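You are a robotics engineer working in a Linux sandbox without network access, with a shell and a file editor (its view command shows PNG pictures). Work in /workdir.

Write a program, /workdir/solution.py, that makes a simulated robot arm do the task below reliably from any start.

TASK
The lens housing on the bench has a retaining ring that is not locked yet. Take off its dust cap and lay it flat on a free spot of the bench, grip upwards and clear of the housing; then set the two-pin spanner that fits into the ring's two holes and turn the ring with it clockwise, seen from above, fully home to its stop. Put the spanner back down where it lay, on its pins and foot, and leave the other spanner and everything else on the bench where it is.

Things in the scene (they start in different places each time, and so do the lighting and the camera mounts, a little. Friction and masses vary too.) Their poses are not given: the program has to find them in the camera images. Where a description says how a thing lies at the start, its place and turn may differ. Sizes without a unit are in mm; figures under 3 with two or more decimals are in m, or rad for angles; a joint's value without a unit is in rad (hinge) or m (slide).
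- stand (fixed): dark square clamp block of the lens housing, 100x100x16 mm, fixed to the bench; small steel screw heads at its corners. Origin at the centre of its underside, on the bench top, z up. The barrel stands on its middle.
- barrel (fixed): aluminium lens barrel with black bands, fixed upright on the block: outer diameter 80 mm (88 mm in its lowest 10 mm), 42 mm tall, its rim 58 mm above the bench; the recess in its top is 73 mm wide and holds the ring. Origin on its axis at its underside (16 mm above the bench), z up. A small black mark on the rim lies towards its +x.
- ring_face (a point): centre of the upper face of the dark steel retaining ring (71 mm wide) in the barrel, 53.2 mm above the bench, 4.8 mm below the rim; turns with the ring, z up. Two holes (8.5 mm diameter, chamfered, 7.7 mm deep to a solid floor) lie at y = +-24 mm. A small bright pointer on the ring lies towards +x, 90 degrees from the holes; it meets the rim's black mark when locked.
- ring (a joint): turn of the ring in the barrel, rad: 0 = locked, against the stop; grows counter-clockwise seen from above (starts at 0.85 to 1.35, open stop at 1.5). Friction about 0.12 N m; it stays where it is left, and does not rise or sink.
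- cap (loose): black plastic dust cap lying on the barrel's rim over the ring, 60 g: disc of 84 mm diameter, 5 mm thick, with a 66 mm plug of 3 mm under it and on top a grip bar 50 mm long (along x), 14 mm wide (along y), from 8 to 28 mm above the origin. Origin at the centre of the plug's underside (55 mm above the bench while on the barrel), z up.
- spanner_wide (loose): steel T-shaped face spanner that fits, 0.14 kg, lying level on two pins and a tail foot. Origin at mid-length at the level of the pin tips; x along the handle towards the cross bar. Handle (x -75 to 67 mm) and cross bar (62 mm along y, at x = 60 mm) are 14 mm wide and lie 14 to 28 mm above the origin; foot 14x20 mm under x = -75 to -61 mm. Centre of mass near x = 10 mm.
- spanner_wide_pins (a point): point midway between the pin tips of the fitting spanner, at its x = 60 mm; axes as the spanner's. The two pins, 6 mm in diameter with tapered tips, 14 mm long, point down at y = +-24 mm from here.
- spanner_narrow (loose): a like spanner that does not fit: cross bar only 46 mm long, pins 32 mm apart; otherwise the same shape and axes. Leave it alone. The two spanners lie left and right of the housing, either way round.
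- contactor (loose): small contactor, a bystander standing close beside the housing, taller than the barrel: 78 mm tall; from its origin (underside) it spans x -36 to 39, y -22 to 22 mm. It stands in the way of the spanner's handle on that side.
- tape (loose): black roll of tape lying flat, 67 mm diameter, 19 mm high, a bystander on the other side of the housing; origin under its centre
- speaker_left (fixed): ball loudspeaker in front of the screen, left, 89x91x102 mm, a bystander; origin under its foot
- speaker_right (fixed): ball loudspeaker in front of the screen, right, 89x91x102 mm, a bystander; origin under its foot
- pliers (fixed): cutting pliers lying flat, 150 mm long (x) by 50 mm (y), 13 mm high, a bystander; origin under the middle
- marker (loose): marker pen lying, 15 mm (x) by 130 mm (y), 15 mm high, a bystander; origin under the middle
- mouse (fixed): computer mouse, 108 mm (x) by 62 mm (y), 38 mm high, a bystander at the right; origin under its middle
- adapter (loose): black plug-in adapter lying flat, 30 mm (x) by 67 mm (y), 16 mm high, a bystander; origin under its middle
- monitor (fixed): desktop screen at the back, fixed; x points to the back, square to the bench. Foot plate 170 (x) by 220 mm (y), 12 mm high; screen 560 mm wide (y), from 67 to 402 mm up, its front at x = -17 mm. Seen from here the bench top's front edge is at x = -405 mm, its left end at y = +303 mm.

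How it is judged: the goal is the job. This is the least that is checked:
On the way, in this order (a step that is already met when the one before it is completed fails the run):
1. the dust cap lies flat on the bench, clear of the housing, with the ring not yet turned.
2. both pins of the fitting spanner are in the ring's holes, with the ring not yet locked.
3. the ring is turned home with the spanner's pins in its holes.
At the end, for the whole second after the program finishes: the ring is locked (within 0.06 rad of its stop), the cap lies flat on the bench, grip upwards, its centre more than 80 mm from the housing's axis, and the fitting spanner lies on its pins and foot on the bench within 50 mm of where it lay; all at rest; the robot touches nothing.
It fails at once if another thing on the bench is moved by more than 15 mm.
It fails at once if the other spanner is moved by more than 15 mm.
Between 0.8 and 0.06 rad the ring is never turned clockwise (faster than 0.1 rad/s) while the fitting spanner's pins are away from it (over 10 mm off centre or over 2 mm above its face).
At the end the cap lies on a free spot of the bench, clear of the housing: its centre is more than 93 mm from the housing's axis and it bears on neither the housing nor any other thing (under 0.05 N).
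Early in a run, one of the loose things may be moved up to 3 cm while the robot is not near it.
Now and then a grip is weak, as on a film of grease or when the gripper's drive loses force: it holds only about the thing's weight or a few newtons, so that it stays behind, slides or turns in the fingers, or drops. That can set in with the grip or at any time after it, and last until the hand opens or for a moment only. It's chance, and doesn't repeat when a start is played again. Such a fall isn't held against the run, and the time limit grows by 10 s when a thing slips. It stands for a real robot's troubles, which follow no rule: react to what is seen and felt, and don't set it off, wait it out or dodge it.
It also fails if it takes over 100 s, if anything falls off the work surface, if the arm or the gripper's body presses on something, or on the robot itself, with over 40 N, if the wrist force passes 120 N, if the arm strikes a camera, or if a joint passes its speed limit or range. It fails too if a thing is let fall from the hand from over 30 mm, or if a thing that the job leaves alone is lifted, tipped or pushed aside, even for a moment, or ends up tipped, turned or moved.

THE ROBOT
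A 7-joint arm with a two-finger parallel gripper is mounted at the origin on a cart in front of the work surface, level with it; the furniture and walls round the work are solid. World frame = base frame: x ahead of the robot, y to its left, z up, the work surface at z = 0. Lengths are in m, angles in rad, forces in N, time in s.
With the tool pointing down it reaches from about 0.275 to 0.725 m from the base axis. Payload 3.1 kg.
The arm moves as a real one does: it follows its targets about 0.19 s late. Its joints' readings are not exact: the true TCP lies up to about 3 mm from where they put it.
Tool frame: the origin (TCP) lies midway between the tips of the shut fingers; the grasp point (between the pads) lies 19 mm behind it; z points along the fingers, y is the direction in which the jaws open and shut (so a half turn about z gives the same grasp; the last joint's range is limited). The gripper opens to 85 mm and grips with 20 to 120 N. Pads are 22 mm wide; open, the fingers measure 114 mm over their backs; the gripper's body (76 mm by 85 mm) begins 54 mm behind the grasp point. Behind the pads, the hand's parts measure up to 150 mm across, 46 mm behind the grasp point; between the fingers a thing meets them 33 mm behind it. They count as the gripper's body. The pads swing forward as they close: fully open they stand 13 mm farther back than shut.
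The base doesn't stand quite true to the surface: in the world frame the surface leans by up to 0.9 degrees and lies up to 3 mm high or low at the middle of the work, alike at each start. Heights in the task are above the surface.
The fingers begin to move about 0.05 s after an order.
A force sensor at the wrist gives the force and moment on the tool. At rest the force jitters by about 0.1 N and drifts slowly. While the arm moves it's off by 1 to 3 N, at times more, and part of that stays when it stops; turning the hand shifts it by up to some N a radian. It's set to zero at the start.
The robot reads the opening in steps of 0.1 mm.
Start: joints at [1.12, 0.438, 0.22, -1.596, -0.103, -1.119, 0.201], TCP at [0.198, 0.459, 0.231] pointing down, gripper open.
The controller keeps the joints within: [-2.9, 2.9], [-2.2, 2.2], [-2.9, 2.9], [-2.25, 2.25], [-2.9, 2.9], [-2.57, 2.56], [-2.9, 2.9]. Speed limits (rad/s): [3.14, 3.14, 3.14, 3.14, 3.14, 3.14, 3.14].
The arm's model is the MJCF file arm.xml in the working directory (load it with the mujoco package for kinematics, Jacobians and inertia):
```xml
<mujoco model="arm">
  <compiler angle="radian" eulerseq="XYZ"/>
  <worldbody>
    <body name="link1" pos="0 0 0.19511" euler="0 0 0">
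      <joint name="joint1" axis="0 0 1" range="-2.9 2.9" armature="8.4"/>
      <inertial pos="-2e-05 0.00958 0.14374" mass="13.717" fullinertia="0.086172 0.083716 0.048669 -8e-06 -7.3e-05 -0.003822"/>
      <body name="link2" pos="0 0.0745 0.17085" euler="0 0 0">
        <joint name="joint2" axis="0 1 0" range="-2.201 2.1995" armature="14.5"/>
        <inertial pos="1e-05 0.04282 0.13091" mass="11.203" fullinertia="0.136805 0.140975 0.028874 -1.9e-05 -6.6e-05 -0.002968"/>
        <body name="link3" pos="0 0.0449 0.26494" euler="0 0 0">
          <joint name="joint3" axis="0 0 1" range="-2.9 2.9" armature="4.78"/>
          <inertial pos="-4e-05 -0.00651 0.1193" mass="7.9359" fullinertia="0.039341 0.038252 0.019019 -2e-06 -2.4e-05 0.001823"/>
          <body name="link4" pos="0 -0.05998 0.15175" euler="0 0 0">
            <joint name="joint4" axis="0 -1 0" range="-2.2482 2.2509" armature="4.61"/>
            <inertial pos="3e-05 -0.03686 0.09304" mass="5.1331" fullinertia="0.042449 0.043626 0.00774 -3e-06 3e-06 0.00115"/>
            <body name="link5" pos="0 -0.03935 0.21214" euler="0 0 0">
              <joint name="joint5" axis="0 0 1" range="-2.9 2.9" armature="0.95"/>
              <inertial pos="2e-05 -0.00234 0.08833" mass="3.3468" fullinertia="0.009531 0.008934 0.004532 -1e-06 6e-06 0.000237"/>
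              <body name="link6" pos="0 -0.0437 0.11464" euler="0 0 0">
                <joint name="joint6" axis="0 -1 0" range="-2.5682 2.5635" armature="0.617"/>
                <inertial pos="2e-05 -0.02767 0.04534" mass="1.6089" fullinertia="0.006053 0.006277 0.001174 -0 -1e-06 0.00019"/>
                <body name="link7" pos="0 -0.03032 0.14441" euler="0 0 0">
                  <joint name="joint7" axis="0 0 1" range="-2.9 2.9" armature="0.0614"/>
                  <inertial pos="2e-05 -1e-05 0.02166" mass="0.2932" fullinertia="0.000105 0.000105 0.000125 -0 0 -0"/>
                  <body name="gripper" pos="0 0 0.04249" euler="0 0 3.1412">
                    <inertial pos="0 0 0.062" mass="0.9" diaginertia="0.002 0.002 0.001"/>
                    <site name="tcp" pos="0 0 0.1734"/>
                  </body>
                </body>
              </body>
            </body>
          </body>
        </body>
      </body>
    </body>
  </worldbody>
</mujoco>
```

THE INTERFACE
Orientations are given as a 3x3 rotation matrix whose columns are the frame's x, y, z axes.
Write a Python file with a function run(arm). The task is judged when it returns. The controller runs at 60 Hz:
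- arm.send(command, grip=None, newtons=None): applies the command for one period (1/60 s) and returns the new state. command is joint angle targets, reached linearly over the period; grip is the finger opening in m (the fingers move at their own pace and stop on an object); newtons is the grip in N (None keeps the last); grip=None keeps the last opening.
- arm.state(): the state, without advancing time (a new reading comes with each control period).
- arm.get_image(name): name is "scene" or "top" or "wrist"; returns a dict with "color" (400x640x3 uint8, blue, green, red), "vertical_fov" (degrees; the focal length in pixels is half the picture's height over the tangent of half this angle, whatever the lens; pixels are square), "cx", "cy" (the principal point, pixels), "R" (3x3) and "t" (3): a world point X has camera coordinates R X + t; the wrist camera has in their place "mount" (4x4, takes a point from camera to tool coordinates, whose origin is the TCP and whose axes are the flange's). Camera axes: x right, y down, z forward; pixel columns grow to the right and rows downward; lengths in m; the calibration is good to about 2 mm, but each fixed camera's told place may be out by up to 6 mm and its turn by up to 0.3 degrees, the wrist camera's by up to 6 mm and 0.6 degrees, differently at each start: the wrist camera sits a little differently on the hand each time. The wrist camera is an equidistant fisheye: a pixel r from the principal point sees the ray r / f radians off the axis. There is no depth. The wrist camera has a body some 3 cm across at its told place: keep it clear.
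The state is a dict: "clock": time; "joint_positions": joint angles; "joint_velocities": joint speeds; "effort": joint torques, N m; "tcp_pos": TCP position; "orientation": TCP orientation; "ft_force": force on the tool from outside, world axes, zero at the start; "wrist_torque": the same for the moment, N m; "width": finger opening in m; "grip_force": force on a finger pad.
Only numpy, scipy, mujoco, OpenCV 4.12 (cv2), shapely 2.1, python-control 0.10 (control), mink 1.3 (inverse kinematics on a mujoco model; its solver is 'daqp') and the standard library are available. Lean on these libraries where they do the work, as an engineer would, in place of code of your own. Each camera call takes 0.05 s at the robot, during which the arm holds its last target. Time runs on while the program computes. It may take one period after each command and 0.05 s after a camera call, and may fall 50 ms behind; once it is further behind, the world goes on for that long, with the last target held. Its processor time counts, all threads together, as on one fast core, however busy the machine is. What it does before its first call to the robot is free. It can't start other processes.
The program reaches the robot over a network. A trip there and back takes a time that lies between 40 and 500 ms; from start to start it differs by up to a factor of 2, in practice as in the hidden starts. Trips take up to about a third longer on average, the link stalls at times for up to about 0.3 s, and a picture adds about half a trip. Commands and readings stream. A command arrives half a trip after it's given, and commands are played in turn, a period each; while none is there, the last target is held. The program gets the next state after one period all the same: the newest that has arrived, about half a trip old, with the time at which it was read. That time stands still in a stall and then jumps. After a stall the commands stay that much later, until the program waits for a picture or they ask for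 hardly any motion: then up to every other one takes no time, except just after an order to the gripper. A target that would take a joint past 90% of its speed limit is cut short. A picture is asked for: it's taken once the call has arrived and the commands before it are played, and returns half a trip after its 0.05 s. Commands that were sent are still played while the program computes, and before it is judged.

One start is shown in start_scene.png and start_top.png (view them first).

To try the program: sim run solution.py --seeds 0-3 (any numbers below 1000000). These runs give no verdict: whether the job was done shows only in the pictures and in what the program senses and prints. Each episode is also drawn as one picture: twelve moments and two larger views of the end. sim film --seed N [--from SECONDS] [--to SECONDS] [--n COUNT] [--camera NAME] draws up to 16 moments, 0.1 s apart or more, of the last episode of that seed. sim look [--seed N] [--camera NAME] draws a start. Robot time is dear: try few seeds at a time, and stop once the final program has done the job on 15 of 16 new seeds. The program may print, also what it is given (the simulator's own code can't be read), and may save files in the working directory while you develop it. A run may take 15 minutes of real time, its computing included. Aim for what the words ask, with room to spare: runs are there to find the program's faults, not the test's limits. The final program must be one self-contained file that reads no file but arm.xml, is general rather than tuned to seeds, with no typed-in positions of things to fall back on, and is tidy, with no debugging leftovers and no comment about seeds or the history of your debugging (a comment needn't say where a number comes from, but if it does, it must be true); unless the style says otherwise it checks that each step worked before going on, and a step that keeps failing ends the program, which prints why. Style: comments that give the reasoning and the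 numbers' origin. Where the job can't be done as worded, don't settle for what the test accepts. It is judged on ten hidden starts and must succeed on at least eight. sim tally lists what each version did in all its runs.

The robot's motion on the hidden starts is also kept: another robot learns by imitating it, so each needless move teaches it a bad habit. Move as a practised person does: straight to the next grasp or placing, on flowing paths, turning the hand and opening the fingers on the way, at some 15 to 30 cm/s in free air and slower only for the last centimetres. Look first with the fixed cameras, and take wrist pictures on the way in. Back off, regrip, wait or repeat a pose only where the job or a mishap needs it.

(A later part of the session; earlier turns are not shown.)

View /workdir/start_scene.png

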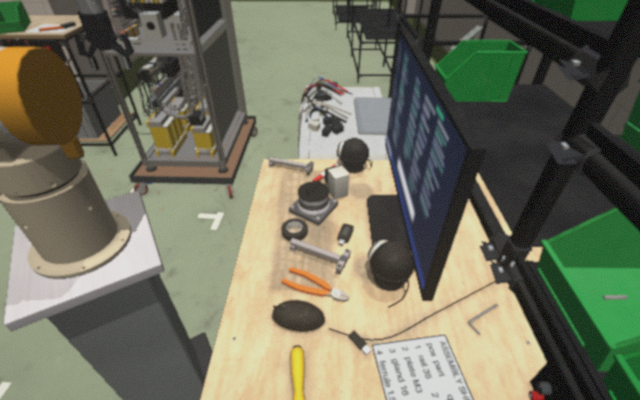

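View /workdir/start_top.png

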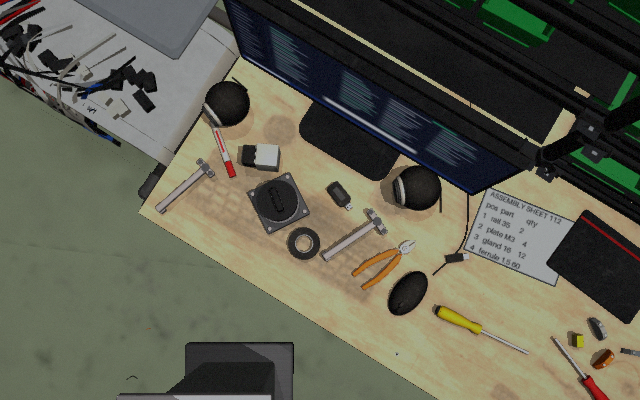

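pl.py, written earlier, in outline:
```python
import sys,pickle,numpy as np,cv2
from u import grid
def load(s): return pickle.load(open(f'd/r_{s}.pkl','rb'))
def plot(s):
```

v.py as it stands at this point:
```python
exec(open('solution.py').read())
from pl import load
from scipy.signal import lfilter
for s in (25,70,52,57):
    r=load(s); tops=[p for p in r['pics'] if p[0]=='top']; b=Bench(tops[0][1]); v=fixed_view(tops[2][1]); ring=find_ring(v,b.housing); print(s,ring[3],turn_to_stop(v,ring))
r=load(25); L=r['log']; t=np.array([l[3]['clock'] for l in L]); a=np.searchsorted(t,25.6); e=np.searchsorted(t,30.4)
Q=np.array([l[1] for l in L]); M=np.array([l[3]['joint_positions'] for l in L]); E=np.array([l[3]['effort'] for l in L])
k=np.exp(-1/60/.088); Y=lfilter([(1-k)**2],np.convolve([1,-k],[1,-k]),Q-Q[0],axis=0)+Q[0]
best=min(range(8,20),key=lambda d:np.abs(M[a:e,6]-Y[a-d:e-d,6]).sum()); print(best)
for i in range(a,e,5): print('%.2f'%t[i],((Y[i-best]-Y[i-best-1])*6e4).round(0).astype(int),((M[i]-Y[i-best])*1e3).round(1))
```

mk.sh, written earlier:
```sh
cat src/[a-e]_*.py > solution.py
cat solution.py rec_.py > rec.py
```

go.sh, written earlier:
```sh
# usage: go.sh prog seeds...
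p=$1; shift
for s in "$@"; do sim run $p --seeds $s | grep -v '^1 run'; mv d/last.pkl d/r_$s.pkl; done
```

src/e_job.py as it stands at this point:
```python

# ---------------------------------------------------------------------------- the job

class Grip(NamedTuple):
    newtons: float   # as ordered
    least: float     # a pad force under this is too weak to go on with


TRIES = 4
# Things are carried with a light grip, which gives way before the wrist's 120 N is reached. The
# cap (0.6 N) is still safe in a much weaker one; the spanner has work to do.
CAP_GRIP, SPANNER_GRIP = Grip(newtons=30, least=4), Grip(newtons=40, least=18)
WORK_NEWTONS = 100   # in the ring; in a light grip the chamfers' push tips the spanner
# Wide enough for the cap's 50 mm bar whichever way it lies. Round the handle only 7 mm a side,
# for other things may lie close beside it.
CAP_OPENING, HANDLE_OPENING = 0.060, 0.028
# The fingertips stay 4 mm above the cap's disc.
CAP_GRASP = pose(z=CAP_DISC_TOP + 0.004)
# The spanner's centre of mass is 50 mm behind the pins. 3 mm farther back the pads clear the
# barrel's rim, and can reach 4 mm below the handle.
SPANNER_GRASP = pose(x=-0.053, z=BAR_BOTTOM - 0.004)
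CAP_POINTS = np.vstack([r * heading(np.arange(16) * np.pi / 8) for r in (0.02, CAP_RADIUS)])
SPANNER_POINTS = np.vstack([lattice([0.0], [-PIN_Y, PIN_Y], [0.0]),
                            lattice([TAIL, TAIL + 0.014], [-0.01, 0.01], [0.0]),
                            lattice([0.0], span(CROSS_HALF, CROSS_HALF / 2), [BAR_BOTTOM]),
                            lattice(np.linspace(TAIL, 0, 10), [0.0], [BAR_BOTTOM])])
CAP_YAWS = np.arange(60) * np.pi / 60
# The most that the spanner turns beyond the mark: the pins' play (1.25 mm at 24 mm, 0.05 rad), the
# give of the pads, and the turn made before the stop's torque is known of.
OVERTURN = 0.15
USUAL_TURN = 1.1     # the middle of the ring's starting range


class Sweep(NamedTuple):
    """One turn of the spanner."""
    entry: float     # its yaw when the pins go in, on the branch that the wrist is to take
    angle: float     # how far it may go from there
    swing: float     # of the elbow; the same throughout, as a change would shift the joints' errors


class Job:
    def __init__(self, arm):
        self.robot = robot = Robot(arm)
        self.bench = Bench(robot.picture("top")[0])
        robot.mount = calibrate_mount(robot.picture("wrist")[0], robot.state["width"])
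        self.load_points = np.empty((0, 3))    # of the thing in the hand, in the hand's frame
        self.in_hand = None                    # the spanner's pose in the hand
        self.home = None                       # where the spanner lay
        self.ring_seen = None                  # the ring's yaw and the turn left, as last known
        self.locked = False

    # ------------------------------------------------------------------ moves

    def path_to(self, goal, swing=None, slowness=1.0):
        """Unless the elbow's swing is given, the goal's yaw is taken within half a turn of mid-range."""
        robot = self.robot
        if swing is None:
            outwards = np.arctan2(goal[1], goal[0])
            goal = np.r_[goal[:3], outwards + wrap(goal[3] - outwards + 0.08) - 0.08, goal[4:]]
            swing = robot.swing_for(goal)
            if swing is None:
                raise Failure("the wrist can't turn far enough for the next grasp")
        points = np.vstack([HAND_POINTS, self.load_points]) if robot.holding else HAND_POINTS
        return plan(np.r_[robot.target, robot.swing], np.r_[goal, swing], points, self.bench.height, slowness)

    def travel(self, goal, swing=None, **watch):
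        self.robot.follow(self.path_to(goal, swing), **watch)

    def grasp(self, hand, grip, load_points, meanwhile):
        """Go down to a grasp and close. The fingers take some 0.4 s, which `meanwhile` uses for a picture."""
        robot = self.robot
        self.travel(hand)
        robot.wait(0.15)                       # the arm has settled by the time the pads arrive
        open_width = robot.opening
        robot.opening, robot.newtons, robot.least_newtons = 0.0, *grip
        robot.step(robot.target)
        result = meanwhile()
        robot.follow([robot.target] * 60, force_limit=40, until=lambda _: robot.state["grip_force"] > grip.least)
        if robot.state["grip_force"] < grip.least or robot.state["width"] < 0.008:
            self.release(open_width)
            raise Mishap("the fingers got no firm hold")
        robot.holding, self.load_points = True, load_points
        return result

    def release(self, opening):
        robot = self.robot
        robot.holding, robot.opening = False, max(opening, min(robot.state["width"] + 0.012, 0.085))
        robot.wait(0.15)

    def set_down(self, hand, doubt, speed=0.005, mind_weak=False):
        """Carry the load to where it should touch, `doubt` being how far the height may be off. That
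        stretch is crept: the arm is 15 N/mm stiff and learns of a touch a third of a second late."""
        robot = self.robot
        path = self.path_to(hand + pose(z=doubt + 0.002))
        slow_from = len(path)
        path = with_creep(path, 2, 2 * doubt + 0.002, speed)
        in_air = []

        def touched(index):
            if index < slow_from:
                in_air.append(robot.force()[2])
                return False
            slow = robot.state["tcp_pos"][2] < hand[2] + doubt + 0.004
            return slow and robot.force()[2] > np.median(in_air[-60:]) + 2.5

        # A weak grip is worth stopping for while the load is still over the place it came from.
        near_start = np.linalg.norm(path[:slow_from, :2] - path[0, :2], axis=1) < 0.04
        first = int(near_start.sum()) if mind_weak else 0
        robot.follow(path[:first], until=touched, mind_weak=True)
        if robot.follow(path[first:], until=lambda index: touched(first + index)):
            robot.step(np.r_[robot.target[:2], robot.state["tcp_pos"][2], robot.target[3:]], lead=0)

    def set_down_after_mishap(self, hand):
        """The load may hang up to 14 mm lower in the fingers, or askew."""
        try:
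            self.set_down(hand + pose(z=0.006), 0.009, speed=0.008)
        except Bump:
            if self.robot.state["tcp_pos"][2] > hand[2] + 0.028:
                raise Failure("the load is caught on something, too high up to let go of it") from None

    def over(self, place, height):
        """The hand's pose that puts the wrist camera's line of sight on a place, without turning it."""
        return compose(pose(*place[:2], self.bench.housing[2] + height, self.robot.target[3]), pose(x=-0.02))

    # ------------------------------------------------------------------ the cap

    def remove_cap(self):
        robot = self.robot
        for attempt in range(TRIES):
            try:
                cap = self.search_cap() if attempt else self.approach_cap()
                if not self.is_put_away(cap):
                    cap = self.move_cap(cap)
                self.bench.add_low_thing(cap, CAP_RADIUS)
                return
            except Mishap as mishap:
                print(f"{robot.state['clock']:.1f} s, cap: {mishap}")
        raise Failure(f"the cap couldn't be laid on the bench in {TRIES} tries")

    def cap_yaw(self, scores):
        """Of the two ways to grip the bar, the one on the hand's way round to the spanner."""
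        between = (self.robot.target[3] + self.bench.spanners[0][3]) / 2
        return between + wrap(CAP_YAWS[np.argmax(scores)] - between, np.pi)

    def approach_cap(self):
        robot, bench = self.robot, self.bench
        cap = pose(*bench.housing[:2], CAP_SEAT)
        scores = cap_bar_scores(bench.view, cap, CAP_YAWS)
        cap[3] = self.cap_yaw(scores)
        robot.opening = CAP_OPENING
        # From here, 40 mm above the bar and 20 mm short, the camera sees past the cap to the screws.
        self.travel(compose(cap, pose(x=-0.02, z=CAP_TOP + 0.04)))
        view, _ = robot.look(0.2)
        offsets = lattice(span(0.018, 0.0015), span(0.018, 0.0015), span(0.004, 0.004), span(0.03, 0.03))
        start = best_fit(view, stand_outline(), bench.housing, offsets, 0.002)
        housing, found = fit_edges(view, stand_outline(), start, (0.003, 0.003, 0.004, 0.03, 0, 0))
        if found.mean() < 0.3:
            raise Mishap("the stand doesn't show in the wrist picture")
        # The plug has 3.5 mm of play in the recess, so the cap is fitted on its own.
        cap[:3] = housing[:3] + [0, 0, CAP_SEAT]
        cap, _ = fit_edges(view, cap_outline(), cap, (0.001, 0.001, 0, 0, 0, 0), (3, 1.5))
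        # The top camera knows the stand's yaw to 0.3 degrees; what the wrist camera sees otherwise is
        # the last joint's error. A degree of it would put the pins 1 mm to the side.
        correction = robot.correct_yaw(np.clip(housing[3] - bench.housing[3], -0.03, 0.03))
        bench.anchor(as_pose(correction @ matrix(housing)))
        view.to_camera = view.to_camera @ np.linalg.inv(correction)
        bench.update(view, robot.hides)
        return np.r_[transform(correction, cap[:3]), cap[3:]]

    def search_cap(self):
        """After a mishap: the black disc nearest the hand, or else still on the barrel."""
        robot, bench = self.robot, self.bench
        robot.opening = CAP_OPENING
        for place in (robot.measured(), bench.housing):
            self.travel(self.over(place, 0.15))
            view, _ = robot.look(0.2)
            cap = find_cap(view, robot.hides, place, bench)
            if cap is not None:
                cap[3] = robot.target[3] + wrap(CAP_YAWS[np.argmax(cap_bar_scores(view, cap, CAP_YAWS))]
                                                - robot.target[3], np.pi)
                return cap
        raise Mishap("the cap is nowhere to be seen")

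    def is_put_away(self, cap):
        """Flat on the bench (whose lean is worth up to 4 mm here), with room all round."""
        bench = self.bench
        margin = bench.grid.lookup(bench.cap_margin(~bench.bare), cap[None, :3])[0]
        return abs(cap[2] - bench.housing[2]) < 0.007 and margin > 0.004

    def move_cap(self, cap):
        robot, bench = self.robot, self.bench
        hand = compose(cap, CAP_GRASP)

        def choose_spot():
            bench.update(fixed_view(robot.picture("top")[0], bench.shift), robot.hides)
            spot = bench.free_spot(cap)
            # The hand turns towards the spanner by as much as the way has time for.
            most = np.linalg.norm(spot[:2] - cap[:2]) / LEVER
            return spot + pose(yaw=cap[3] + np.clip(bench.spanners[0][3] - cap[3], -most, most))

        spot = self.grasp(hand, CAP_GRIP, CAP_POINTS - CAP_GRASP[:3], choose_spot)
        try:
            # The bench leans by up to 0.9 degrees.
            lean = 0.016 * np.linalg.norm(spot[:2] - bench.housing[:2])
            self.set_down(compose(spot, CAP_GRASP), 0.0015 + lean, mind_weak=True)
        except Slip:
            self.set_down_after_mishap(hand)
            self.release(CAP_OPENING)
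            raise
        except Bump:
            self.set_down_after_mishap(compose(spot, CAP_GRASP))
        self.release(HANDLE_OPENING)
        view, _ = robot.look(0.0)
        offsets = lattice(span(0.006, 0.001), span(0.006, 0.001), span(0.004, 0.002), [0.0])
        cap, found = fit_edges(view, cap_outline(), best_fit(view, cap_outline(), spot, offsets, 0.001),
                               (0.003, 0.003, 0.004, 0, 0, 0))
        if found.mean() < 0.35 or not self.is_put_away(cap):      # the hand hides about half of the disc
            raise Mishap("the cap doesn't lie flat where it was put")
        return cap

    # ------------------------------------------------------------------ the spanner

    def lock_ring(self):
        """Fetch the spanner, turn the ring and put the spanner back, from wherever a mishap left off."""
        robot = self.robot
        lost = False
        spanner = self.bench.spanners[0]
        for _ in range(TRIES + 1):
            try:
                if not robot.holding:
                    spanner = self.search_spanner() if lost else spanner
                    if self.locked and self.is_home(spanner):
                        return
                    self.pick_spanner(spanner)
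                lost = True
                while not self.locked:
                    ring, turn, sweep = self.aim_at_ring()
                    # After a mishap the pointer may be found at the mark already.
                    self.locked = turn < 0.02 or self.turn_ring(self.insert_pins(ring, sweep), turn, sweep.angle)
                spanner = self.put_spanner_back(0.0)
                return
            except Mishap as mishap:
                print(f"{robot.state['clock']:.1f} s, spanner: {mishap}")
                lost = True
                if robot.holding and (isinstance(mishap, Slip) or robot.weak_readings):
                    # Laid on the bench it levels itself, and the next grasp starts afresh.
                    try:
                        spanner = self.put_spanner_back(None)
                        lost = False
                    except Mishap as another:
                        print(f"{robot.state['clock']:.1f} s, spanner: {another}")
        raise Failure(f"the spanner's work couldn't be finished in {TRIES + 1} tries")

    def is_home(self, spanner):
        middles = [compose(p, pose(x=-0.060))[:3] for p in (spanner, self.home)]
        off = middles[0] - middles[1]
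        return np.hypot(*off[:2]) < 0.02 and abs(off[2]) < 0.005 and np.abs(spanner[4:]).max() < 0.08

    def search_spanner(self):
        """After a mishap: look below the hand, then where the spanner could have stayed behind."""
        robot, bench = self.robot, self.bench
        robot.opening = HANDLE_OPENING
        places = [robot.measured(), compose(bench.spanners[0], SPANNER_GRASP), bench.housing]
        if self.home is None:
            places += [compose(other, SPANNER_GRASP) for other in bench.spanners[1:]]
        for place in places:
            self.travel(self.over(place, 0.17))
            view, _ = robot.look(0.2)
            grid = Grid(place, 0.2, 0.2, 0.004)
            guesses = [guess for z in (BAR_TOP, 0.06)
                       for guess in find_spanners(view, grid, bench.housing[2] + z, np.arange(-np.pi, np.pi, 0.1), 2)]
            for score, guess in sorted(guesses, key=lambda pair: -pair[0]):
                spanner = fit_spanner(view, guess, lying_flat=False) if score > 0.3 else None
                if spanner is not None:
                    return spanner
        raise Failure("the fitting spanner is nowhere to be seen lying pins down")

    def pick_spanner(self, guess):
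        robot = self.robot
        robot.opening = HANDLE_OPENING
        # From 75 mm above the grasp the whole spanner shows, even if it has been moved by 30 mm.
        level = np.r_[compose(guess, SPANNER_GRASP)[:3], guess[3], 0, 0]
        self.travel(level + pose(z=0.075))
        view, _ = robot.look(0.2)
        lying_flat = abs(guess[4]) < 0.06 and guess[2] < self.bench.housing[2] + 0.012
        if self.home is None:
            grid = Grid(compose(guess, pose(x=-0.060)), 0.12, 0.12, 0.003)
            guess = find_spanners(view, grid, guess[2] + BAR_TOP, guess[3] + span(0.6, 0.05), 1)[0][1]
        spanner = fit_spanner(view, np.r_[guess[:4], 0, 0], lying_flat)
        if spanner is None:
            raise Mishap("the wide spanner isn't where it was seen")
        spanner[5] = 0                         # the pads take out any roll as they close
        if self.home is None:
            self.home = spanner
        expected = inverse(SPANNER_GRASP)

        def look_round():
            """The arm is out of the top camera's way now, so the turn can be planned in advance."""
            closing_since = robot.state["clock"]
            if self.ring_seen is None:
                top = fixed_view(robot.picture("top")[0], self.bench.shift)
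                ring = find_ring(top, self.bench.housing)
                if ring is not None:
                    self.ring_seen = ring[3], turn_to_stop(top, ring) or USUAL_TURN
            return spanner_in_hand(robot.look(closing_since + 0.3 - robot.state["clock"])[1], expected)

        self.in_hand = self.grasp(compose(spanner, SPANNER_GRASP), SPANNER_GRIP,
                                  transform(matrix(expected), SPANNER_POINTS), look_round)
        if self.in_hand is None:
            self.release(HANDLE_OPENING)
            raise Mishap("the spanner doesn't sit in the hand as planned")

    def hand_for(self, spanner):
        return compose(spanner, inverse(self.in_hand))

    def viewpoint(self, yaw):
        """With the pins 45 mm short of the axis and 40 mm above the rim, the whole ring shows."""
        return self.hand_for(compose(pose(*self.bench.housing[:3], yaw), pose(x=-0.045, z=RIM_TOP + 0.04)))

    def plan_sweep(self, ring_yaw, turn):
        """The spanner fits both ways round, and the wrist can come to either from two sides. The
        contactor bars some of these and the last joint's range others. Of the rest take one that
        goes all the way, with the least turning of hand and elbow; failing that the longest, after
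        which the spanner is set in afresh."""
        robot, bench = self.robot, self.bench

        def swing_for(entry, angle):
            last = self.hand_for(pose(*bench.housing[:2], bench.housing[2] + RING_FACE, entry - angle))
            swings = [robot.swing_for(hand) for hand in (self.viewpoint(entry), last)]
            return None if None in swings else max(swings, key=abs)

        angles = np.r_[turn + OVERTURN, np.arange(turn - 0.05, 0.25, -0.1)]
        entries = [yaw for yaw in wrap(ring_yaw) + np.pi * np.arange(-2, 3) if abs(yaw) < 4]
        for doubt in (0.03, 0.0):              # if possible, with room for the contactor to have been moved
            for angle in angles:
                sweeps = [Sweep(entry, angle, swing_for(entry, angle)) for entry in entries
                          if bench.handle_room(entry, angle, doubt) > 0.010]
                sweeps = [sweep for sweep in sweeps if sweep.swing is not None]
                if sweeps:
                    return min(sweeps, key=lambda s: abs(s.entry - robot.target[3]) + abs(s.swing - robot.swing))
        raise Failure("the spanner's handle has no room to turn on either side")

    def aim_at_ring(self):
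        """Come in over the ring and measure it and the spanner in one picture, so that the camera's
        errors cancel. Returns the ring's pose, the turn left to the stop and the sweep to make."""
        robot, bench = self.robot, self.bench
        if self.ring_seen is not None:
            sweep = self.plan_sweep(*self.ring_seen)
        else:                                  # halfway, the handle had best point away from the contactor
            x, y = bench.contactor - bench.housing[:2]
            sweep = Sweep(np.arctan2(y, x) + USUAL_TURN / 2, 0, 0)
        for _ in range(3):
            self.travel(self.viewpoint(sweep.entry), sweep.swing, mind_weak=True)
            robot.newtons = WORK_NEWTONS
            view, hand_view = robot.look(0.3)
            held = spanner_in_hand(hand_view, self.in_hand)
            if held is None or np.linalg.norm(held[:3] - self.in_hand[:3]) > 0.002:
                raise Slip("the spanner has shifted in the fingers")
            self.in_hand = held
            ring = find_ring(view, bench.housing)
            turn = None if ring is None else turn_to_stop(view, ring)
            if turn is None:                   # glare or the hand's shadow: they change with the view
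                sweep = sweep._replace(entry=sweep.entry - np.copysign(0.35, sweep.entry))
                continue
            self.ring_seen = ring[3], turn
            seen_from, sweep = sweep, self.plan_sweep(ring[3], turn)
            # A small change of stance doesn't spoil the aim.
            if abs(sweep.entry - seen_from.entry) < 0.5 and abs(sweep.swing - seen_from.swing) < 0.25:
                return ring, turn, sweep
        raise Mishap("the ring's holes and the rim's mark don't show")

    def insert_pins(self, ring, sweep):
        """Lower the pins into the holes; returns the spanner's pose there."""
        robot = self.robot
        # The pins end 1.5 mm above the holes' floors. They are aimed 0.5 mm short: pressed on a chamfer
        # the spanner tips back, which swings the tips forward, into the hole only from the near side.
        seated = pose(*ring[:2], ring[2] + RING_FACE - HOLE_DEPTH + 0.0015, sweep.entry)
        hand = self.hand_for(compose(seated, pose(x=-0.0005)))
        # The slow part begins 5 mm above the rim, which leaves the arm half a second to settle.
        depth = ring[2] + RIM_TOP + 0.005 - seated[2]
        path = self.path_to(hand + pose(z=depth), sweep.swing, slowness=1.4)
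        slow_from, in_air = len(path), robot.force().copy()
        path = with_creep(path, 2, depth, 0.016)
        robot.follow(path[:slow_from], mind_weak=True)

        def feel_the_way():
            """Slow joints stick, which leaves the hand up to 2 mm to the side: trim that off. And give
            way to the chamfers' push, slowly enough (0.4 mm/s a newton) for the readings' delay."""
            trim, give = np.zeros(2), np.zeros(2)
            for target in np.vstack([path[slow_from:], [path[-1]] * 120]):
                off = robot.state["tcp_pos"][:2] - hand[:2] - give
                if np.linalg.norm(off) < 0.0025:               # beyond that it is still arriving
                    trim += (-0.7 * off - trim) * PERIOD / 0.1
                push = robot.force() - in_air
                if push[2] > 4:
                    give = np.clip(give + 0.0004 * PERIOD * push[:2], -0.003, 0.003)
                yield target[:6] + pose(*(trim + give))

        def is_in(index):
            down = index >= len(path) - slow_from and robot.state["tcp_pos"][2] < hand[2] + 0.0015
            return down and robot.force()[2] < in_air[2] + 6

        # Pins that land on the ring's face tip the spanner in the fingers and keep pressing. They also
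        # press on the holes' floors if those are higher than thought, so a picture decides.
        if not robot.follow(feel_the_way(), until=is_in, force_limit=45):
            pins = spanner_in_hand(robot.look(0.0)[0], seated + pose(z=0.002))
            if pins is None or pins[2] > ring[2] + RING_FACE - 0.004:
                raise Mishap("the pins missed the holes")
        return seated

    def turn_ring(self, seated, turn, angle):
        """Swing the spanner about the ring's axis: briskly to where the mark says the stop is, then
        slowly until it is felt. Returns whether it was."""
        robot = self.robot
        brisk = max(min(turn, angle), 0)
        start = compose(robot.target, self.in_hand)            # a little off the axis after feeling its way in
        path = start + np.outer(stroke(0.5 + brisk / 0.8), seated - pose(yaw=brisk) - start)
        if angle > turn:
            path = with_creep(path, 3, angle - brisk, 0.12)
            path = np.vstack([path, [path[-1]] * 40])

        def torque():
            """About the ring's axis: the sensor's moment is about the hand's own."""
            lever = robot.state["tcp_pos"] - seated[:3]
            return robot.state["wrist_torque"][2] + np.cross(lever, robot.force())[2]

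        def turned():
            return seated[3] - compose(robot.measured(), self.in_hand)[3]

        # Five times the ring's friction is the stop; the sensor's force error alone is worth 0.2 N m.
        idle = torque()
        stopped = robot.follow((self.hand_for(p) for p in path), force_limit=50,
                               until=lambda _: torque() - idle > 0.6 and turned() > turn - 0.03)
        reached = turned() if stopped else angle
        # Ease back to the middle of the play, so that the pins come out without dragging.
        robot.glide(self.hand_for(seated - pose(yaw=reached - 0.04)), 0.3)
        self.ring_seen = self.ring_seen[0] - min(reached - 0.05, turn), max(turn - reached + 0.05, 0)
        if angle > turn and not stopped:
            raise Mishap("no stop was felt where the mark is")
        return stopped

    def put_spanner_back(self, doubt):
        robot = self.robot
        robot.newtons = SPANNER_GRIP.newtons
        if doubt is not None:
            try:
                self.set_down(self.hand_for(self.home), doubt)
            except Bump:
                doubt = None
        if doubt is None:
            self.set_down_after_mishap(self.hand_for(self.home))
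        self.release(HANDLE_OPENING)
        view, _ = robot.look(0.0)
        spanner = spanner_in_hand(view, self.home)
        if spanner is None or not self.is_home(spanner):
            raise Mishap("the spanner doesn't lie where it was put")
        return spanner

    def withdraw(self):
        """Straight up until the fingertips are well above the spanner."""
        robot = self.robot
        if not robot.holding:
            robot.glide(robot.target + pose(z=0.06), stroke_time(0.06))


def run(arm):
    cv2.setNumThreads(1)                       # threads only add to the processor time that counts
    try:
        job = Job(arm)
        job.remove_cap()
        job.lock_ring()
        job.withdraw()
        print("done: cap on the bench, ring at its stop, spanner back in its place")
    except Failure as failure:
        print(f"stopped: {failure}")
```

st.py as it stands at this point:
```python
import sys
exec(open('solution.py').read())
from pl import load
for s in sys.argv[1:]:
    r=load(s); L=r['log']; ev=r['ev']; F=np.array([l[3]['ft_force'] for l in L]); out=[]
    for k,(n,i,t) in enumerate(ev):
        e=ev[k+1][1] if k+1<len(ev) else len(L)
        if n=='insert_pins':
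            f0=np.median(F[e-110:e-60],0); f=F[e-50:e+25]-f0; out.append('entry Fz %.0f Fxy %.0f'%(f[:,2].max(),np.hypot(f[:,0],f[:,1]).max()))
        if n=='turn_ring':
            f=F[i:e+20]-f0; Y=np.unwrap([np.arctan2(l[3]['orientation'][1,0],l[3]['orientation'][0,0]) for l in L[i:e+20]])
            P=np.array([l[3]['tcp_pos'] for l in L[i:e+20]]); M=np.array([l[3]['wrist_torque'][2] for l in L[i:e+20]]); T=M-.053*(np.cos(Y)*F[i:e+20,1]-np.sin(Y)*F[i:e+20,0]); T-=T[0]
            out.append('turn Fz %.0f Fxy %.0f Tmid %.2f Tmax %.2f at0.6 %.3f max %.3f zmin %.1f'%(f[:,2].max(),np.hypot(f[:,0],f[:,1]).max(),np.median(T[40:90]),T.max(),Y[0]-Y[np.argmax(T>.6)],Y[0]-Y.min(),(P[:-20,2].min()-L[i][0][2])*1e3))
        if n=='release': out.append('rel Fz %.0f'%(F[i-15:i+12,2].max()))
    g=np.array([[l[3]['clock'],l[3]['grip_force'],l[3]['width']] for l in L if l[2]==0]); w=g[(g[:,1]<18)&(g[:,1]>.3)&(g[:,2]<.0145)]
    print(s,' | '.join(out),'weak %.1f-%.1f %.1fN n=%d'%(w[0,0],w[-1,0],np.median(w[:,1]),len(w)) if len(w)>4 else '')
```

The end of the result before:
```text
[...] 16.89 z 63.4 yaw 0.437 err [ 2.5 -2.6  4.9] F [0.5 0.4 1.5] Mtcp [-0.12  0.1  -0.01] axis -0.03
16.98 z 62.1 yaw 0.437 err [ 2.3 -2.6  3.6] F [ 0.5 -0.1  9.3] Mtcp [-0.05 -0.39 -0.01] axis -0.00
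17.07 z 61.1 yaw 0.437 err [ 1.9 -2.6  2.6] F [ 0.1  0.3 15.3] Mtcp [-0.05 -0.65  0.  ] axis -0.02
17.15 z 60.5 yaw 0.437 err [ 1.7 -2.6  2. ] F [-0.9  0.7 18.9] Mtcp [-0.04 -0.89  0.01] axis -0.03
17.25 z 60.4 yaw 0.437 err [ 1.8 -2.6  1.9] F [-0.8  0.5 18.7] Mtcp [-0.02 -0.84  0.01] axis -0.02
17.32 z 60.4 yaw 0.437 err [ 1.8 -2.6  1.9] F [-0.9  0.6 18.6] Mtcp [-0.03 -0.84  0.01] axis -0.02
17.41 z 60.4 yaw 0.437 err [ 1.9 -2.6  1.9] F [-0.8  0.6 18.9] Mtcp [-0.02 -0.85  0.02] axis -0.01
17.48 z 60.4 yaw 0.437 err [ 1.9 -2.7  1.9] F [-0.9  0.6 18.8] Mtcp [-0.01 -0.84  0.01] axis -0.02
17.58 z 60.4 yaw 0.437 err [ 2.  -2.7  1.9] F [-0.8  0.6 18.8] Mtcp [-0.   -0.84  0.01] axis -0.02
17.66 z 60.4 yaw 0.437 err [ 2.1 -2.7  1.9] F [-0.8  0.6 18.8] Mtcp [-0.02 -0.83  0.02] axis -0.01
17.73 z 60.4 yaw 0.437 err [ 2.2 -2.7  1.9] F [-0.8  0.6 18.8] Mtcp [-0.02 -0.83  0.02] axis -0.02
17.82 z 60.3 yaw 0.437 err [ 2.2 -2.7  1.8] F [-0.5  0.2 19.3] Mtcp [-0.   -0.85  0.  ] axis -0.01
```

```bash
cd /workdir; cat > v.py <<'E'
exec(open('solution.py').read())
from pl import load
from scipy.signal import lfilter
m=mujoco.MjModel.from_xml_path('arm.xml'); d=mujoco.MjData(m)
r=load(25); L=r['log']; t=np.array([l[3]['clock'] for l in L]); a=np.searchsorted(t,16.0); e=np.searchsorted(t,18.6)
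Q=np.array([l[1] for l in L]); M=np.array([l[3]['joint_positions'] for l in L]); E=np.array([l[3]['effort'] for l in L]); G=[]
for q in M: d.qpos[:]=q; mujoco.mj_forward(m,d); G.append(d.qfrc_bias.copy())
E=E-np.array(G)
k=np.exp(-1/60/.088); Y=lfilter([(1-k)**2],np.convolve([1,-k],[1,-k]),Q-Q[0],axis=0)+Q[0]
np.set_printoptions(linewidth=200,suppress=True)
J=[0,1,2,3,4,5]
for i in range(a,e,5): print('%.2f'%t[i],'ref',((Y[i-12]-M[e])*1e3).round(1)[J],'q',((M[i]-M[e])*1e3).round(1)[J],'tau',E[i].round(1)[J],L[i][3]['ft_force'].round(0))
E
python v.py
```

```text
16.01 ref [-16.  -62.5   0.1  -7.4   0.6 -56.3] q [-18.6 -69.1  -0.  -12.3   0.2 -62.9] tau [14.  25.3  6.1  7.9  0.1  4.3] [-0. -0. -1.]
16.10 ref [ -7.5 -44.    0.1   3.8   0.6 -49. ] q [ -7.1 -44.5   0.3   2.7   0.2 -52.6] tau [11.1 12.5  6.1  5.8  0.3  2.9] [ 1.  0. -1.]
16.20 ref [ -2.9 -31.4   0.1   9.6   0.6 -42.2] q [ -0.8 -27.5   0.2  10.6   0.2 -43.6] tau [11.7  9.7  5.8  6.2  0.5  3.1] [ 0.  1. -1.]
16.25 ref [ -1.  -24.5   0.1  11.3   0.6 -37.1] q [  0.  -23.3   0.2  11.6   0.2 -39.9] tau [13.5 13.1  5.7  7.6  0.6  3. ] [ 0.  0. -1.]
16.37 ref [ -0.4 -20.5   0.1  11.5   0.6 -33.2] q [ -0.1 -20.   -0.1  11.7   0.1 -34. ] tau [13.5 26.3  5.8  7.   0.8  3.3] [-0.  0. -1.]
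16.44 ref [ -0.1 -17.2   0.1  12.    0.6 -30.4] q [  0.1 -18.6  -0.   11.7   0.2 -30.9] tau [13.7 31.8  5.9  9.3  1.   3. ] [-0.  1. -1.]
16.52 ref [ -0.  -13.9   0.1  13.    0.6 -28.2] q [ -0.  -15.7  -0.1  12.2   0.1 -29.2] tau [13.3 27.9  6.1  9.6  1.2  3.4] [-1.  0. -1.]
16.60 ref [  0.1 -11.4   0.1  12.5   0.6 -25.1] q [  0.1 -12.3   0.   12.9   0.1 -26.3] tau [13.7 23.9  6.2  6.9  1.3  3.3] [ 0.  0. -1.]
16.68 ref [  0.1  -9.4   0.1  10.9   0.6 -21.5] q [ -0.1  -9.9  -0.   12.8   0.1 -22.6] tau [13.5 25.   6.3  0.5  1.5  3.3] [-0.  1. -1.]
16.78 ref [  0.1  -7.4   0.1   9.2   0.6 -17.8] q [  0.   -7.7   0.   12.9   0.2 -18. ] tau [13.9 27.5  6.4 -8.2  1.8  3.2] [-0.  0. -1.]
16.85 ref [  0.1  -5.4   0.1   7.7   0.6 -14.3] q [ -0.   -6.2  -0.1  12.6   0.1 -15.3] tau [ 13.8  27.5   6.5 -11.2   1.9   3.4] [-0. -0. -0.]
16.91 ref [  0.1  -3.4   0.1   6.    0.6 -10.6] q [ -0.   -4.6  -0.1  10.8   0.1 -12.5] tau [13.9 27.2  6.6 -9.9  2.   3.2] [0. 0. 2.]
17.02 ref [ 0.1 -1.6  0.1  3.9  0.6 -6.7] q [-0.  -2.9 -0.4  7.6 -0.1 -6.4] tau [ 13.9  32.6   6.9 -11.4   2.3   2.8] [ 0. -0. 12.]
17.10 ref [ 0.1 -0.1  0.1  2.7  0.6 -4. ] q [-0.  -2.  -0.5  6.2 -0.2 -3.5] tau [ 14.   32.4   6.8 -11.5   2.3   2.7] [-1.  0. 16.]
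17.19 ref [ 0.1  0.3  0.1  1.9  0.6 -2.8] q [-0.1 -1.5 -0.5  5.6 -0.2 -2.2] tau [ 14.3  33.8   6.9 -12.4   2.3   2.9] [-2.  0. 18.]
17.27 ref [ 0.2  0.4  0.1  1.6  0.6 -2.4] q [-0.1 -1.5 -0.5  5.4 -0.2 -1.8] tau [ 15.1  34.5   6.9 -12.2   2.3   2.9] [-1.  0. 18.]
17.36 ref [ 0.3  0.5  0.1  1.7  0.6 -2.3] q [-0.  -1.6 -0.5  5.4 -0.2 -1.8] tau [ 15.6  34.9   6.9 -12.    2.3   2.9] [-2.  0. 18.]
17.43 ref [ 0.4  0.6  0.1  1.7  0.6 -2.3] q [-0.1 -1.5 -0.5  5.4 -0.2 -1.8] tau [ 15.6  34.8   6.9 -12.1   2.3   3. ] [-2.  0. 18.]
17.52 ref [ 0.4  0.6  0.1  1.6  0.6 -2.3] q [-0.  -1.5 -0.5  5.4 -0.2 -1.8] tau [ 15.3  34.2   6.8 -12.5   2.3   3. ] [-1.  0. 18.]
17.61 ref [ 0.4  0.5  0.1  1.5  0.6 -2.2] q [-0.  -1.6 -0.5  5.4 -0.2 -1.8] tau [ 15.1  33.5   6.9 -13.2   2.3   3.1] [-1.  0. 18.]
17.69 ref [ 0.3  0.4  0.1  1.2  0.6 -2.1] q [-0.1 -1.5 -0.5  5.4 -0.2 -1.8] tau [ 14.8  32.8   6.9 -13.9   2.3   3.3] [-1.  0. 18.]
17.77 ref [ 0.3  0.3  0.1  1.   0.6 -1.9] q [-0.  -1.6 -0.5  5.2 -0.2 -1.6] tau [ 14.6  32.    6.9 -12.9   2.3   3.2] [-1. -0. 18.]
17.86 ref [ 0.2  0.2  0.1  0.7  0.6 -1.8] q [-0.1 -1.6 -0.5  4.7 -0.2 -0.9] tau [ 14.3  31.3   6.9 -12.7   2.3   2.7] [-1. -0. 18.]
17.95 ref [ 0.1  0.1  0.1  0.5  0.6 -1.6] q [-0.  -1.6 -0.5  4.6 -0.2 -0.7] tau [ 14.   30.6   6.9 -13.1   2.3   2.7] [-1. -0. 18.]
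18.02 ref [ 0.1 -0.   0.1  0.3  0.6 -1.5] q [-0.  -1.6 -0.5  4.5 -0.2 -0.5] tau [ 13.8  30.2   6.9 -13.1   2.3   2.7] [-1. -0. 19.]
18.09 ref [ 0.  -0.1  0.1  0.1  0.6 -1.4] q [-0.1 -1.6 -0.5  4.4 -0.2 -0.4] tau [ 13.5  29.9   6.9 -13.2   2.3   2.7] [-1. -0. 19.]
18.19 ref [-0.1 -0.1  0.1 -0.   0.6 -1.3] q [-0.1 -1.6 -0.5  4.3 -0.2 -0.2] tau [ 13.2  29.6   6.9 -13.2   2.3   2.6] [-1. -0. 19.]
18.26 ref [-0.1 -0.2  0.1 -0.1  0.6 -1.3] q [ 0.1 -0.3  0.1  2.5  0.2 -0.7] tau [ 13.   29.4   6.9 -10.7   2.3   2.6] [-0.  1. -1.]
18.36 ref [-0.2 -0.2  0.1 -0.2  0.6 -1.2] q [-0.1 -0.3 -0.3  0.9  0.  -0.7] tau [12.3 24.2  6.8 -8.4  2.5  2.4] [-1. -0. -0.]
18.44 ref [-0.3 -0.2  0.1 -0.2  0.6 -1.2] q [-0.   0.3  0.1  0.8  0.  -0.2] tau [11.7 24.2  6.8 -9.6  2.7  2.2] [ 1. -1. -2.]
18.53 ref [-0.3 -0.3  0.1 -0.3  0.6 -1.2] q [-0.   0.1 -0.   0.6  0.  -0.2] tau [ 12.8  22.5   6.9 -10.1   3.    2.1] [ 1. -1. -1.]
```

```bash
cd /workdir; python - <<'E'
s=open('src/e_job.py').read()
a=s.index("    def insert_pins"); b=s.index("    def turn_ring")
s=s[:a]+'''    def insert_pins(self, ring, sweep):
        """Lower the pins into the holes; returns the spanner's pose there."""
        robot = self.robot
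        # The pins end 1.5 mm above the holes' floors. They are aimed 0.4 mm short: pressed on a chamfer
        # the spanner tips back, which swings the tips forward, into the hole only from the near side.
        seated = pose(*ring[:2], ring[2] + RING_FACE - HOLE_DEPTH + 0.0015, sweep.entry)
        hand = self.hand_for(compose(seated, pose(x=-0.0004)))
        above = pose(z=HOLE_DEPTH)             # 1.5 mm over the ring's face
        path = self.path_to(hand + above + pose(z=0.007), sweep.swing, slowness=1.4)
        robot.follow(with_creep(path, 2, 0.007, 0.02), mind_weak=True)

        def near(goal, sideways):
            off = robot.state["tcp_pos"] - goal[:3]
            return np.hypot(*off[:2]) < sideways and abs(off[2]) < 0.0015

        for _ in range(3):
            # Joint friction leaves the moving hand up to 2 mm to the side, more than the pins' play, and
            # the arm is too stiff for the chamfers to guide it. At rest the servos take that error out.
            robot.follow([robot.target] * 80, until=lambda _: near(hand + above, 0.0005), mind_weak=True)
            in_air = robot.force().copy()
            robot.follow(robot.target - np.outer(stroke(0.5), above), force_limit=45)
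            if robot.follow([hand] * 45, force_limit=45,
                            until=lambda _: near(hand, 0.003) and robot.force()[2] < in_air[2] + 6):
                return seated
            # Pins press on a chamfer or the face, but also on floors that are higher than thought.
            pins = spanner_in_hand(robot.look(0.0)[0], seated + pose(z=0.002))
            if pins is not None and pins[2] < ring[2] + RING_FACE - 0.004:
                return seated
            # A chamfer pushes towards its hole: go up to 0.7 mm that way.
            push = (robot.force() - in_air)[:2]
            hand = hand + pose(*0.0007 * push / max(np.linalg.norm(push), 3))
            robot.glide(hand + above, 0.4)
        raise Mishap("the pins missed the holes")

'''+s[b:]
open('src/e_job.py','w').write(s)
s=open('st.py').read()
s=s.replace("f0=np.median(F[e-110:e-60],0); f=F[e-50:e+25]-f0; out.append('entry Fz %.0f Fxy %.0f'%(f[:,2].max(),np.hypot(f[:,0],f[:,1]).max()))","f0=np.median(F[i:i+8],0); f=F[i+60:e+10]-f0; z=L[e-1][0][2]; k=next(k for k in range(i,len(L)) if L[k][3]['tcp_pos'][2]<z+.0045); er=(L[k][3]['tcp_pos']-L[k][0][:3])[:2]*1e3; out.append('entry %.1fs err %.1f Fz %.0f Fxy %.0f'%((e-i)/60,np.hypot(*er),f[:,2].max(),np.hypot(f[:,0],f[:,1]).max()))")
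open('st.py','w').write(s)
E
sh mk.sh; sh go.sh rec.py 25 6 16; python st.py 25 6 16
```

```text
seed 25: ran (25.49 s, 0.72 s of it while the program computed)
  peaks (forces smoothed over 0.04 s; joint_speed as a share of its limit): {'wrist_N': 33.97, 'joint_speed': 0.65}
  printed:
    sweep [0.42 1.38 0.  ] ring-housing [1.4 0.9 1.3] yaw 0.428 top [0.42  1.231] turn 1.248 cdir 0.37 room [0.083, -0.007] held [ 52.1  -0.4 -10.6  -2.9] twist 0.0074
    sweep [0.43 1.4  0.  ] done: cap on the bench, ring at its stop, spanner back in its place
    approach_cap@0.9 move_cap@4.7 release@9.1 pick_spanner@9.8 aim_at_ring@13.5 insert_pins@15.6 turn_ring@18.1 put_spanner_back@21.1 release@23.0 withdraw@23.4
    support [1.0, 0.99, 0.57, 0.83, 0.74, 0.92, 0.75, 0.97, 0.97, 0.92, 0.91, 1.0, 0.97]
seed 25 drawn, picture: /workdir/pics/film_33_25.png
seed 6: ran (25.82 s, 0.82 s of it while the program computed)
  peaks (forces smoothed over 0.04 s; joint_speed as a share of its limit): {'wrist_N': 21.32, 'joint_speed': 0.62}
  printed:
    sweep [1.52 1.11 0.  ] ring-housing [-0.6  0.   0.8] yaw 4.665 top [4.665 0.956] turn 0.956 cdir 0.5 room [-0.007, 0.074] held [ 54.2  -0.2 -11.5   0.8] twist 0.0108
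    sweep [1.52 1.11 0.  ] done: cap on the bench, ring at its stop, spanner back in its place
    approach_cap@1.4 move_cap@5.1 release@9.3 pick_spanner@9.8 aim_at_ring@12.9 insert_pins@16.3 turn_ring@18.2 put_spanner_back@21.1 release@23.1 withdraw@23.7
    support [1.0, 1.0, 0.53, 0.62, 0.76, 0.91, 1.0, 1.0, 0.97, 0.95, 0.95, 0.97, 0.97]
seed 6 drawn, picture: /workdir/pics/film_34_6.png
seed 16: ran (21.37 s, 0.44 s of it while the program computed)
  peaks (forces smoothed over 0.04 s; joint_speed as a share of its limit): {'wrist_N': 40.34, 'joint_speed': 0.53}
  printed:
    sweep [-2.43  0.87 -0.2 ] ring-housing [-0.9  0.9  0.5] yaw 0.709 top [0.713 1.018] turn 1.023 cdir -2.81 room [-0.007, 0.006] held [54.2 -0.4 -9.2 -1. ] twist 0.0112
    sweep [-2.43  0.87 -0.2 ] stopped: the spanner's handle has no room to turn on either side
    approach_cap@1.0 move_cap@5.1 release@9.3 pick_spanner@9.9 aim_at_ring@13.8 insert_pins@16.0 turn_ring@17.9 aim_at_ring@19.8
    support [1.0, 1.0, 0.55, 0.72, 0.64, 0.91, 1.0, 1.0, 0.9, 0.95, 0.95, 0.97]
seed 16 drawn, picture: /workdir/pics/film_35_16.png
25 rel Fz 15 | entry 2.5s err 0.1 Fz 1 Fxy 1 | turn Fz 12 Fxy 13 Tmid 0.20 Tmax 1.30 at0.6 1.320 max 1.346 zmin -2.3 | rel Fz 1 
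6 rel Fz 16 | entry 1.9s err 0.5 Fz 1 Fxy 1 | turn Fz 17 Fxy 10 Tmid 0.23 Tmax 1.74 at0.6 1.029 max 1.068 zmin -2.0 | rel Fz 1 
16 rel Fz 19 | entry 2.0s err 0.3 Fz 1 Fxy 1 | turn Fz 5 Fxy 3 Tmid 0.21 Tmax 0.28 at0.6 0.000 max 0.868 zmin -1.0
```

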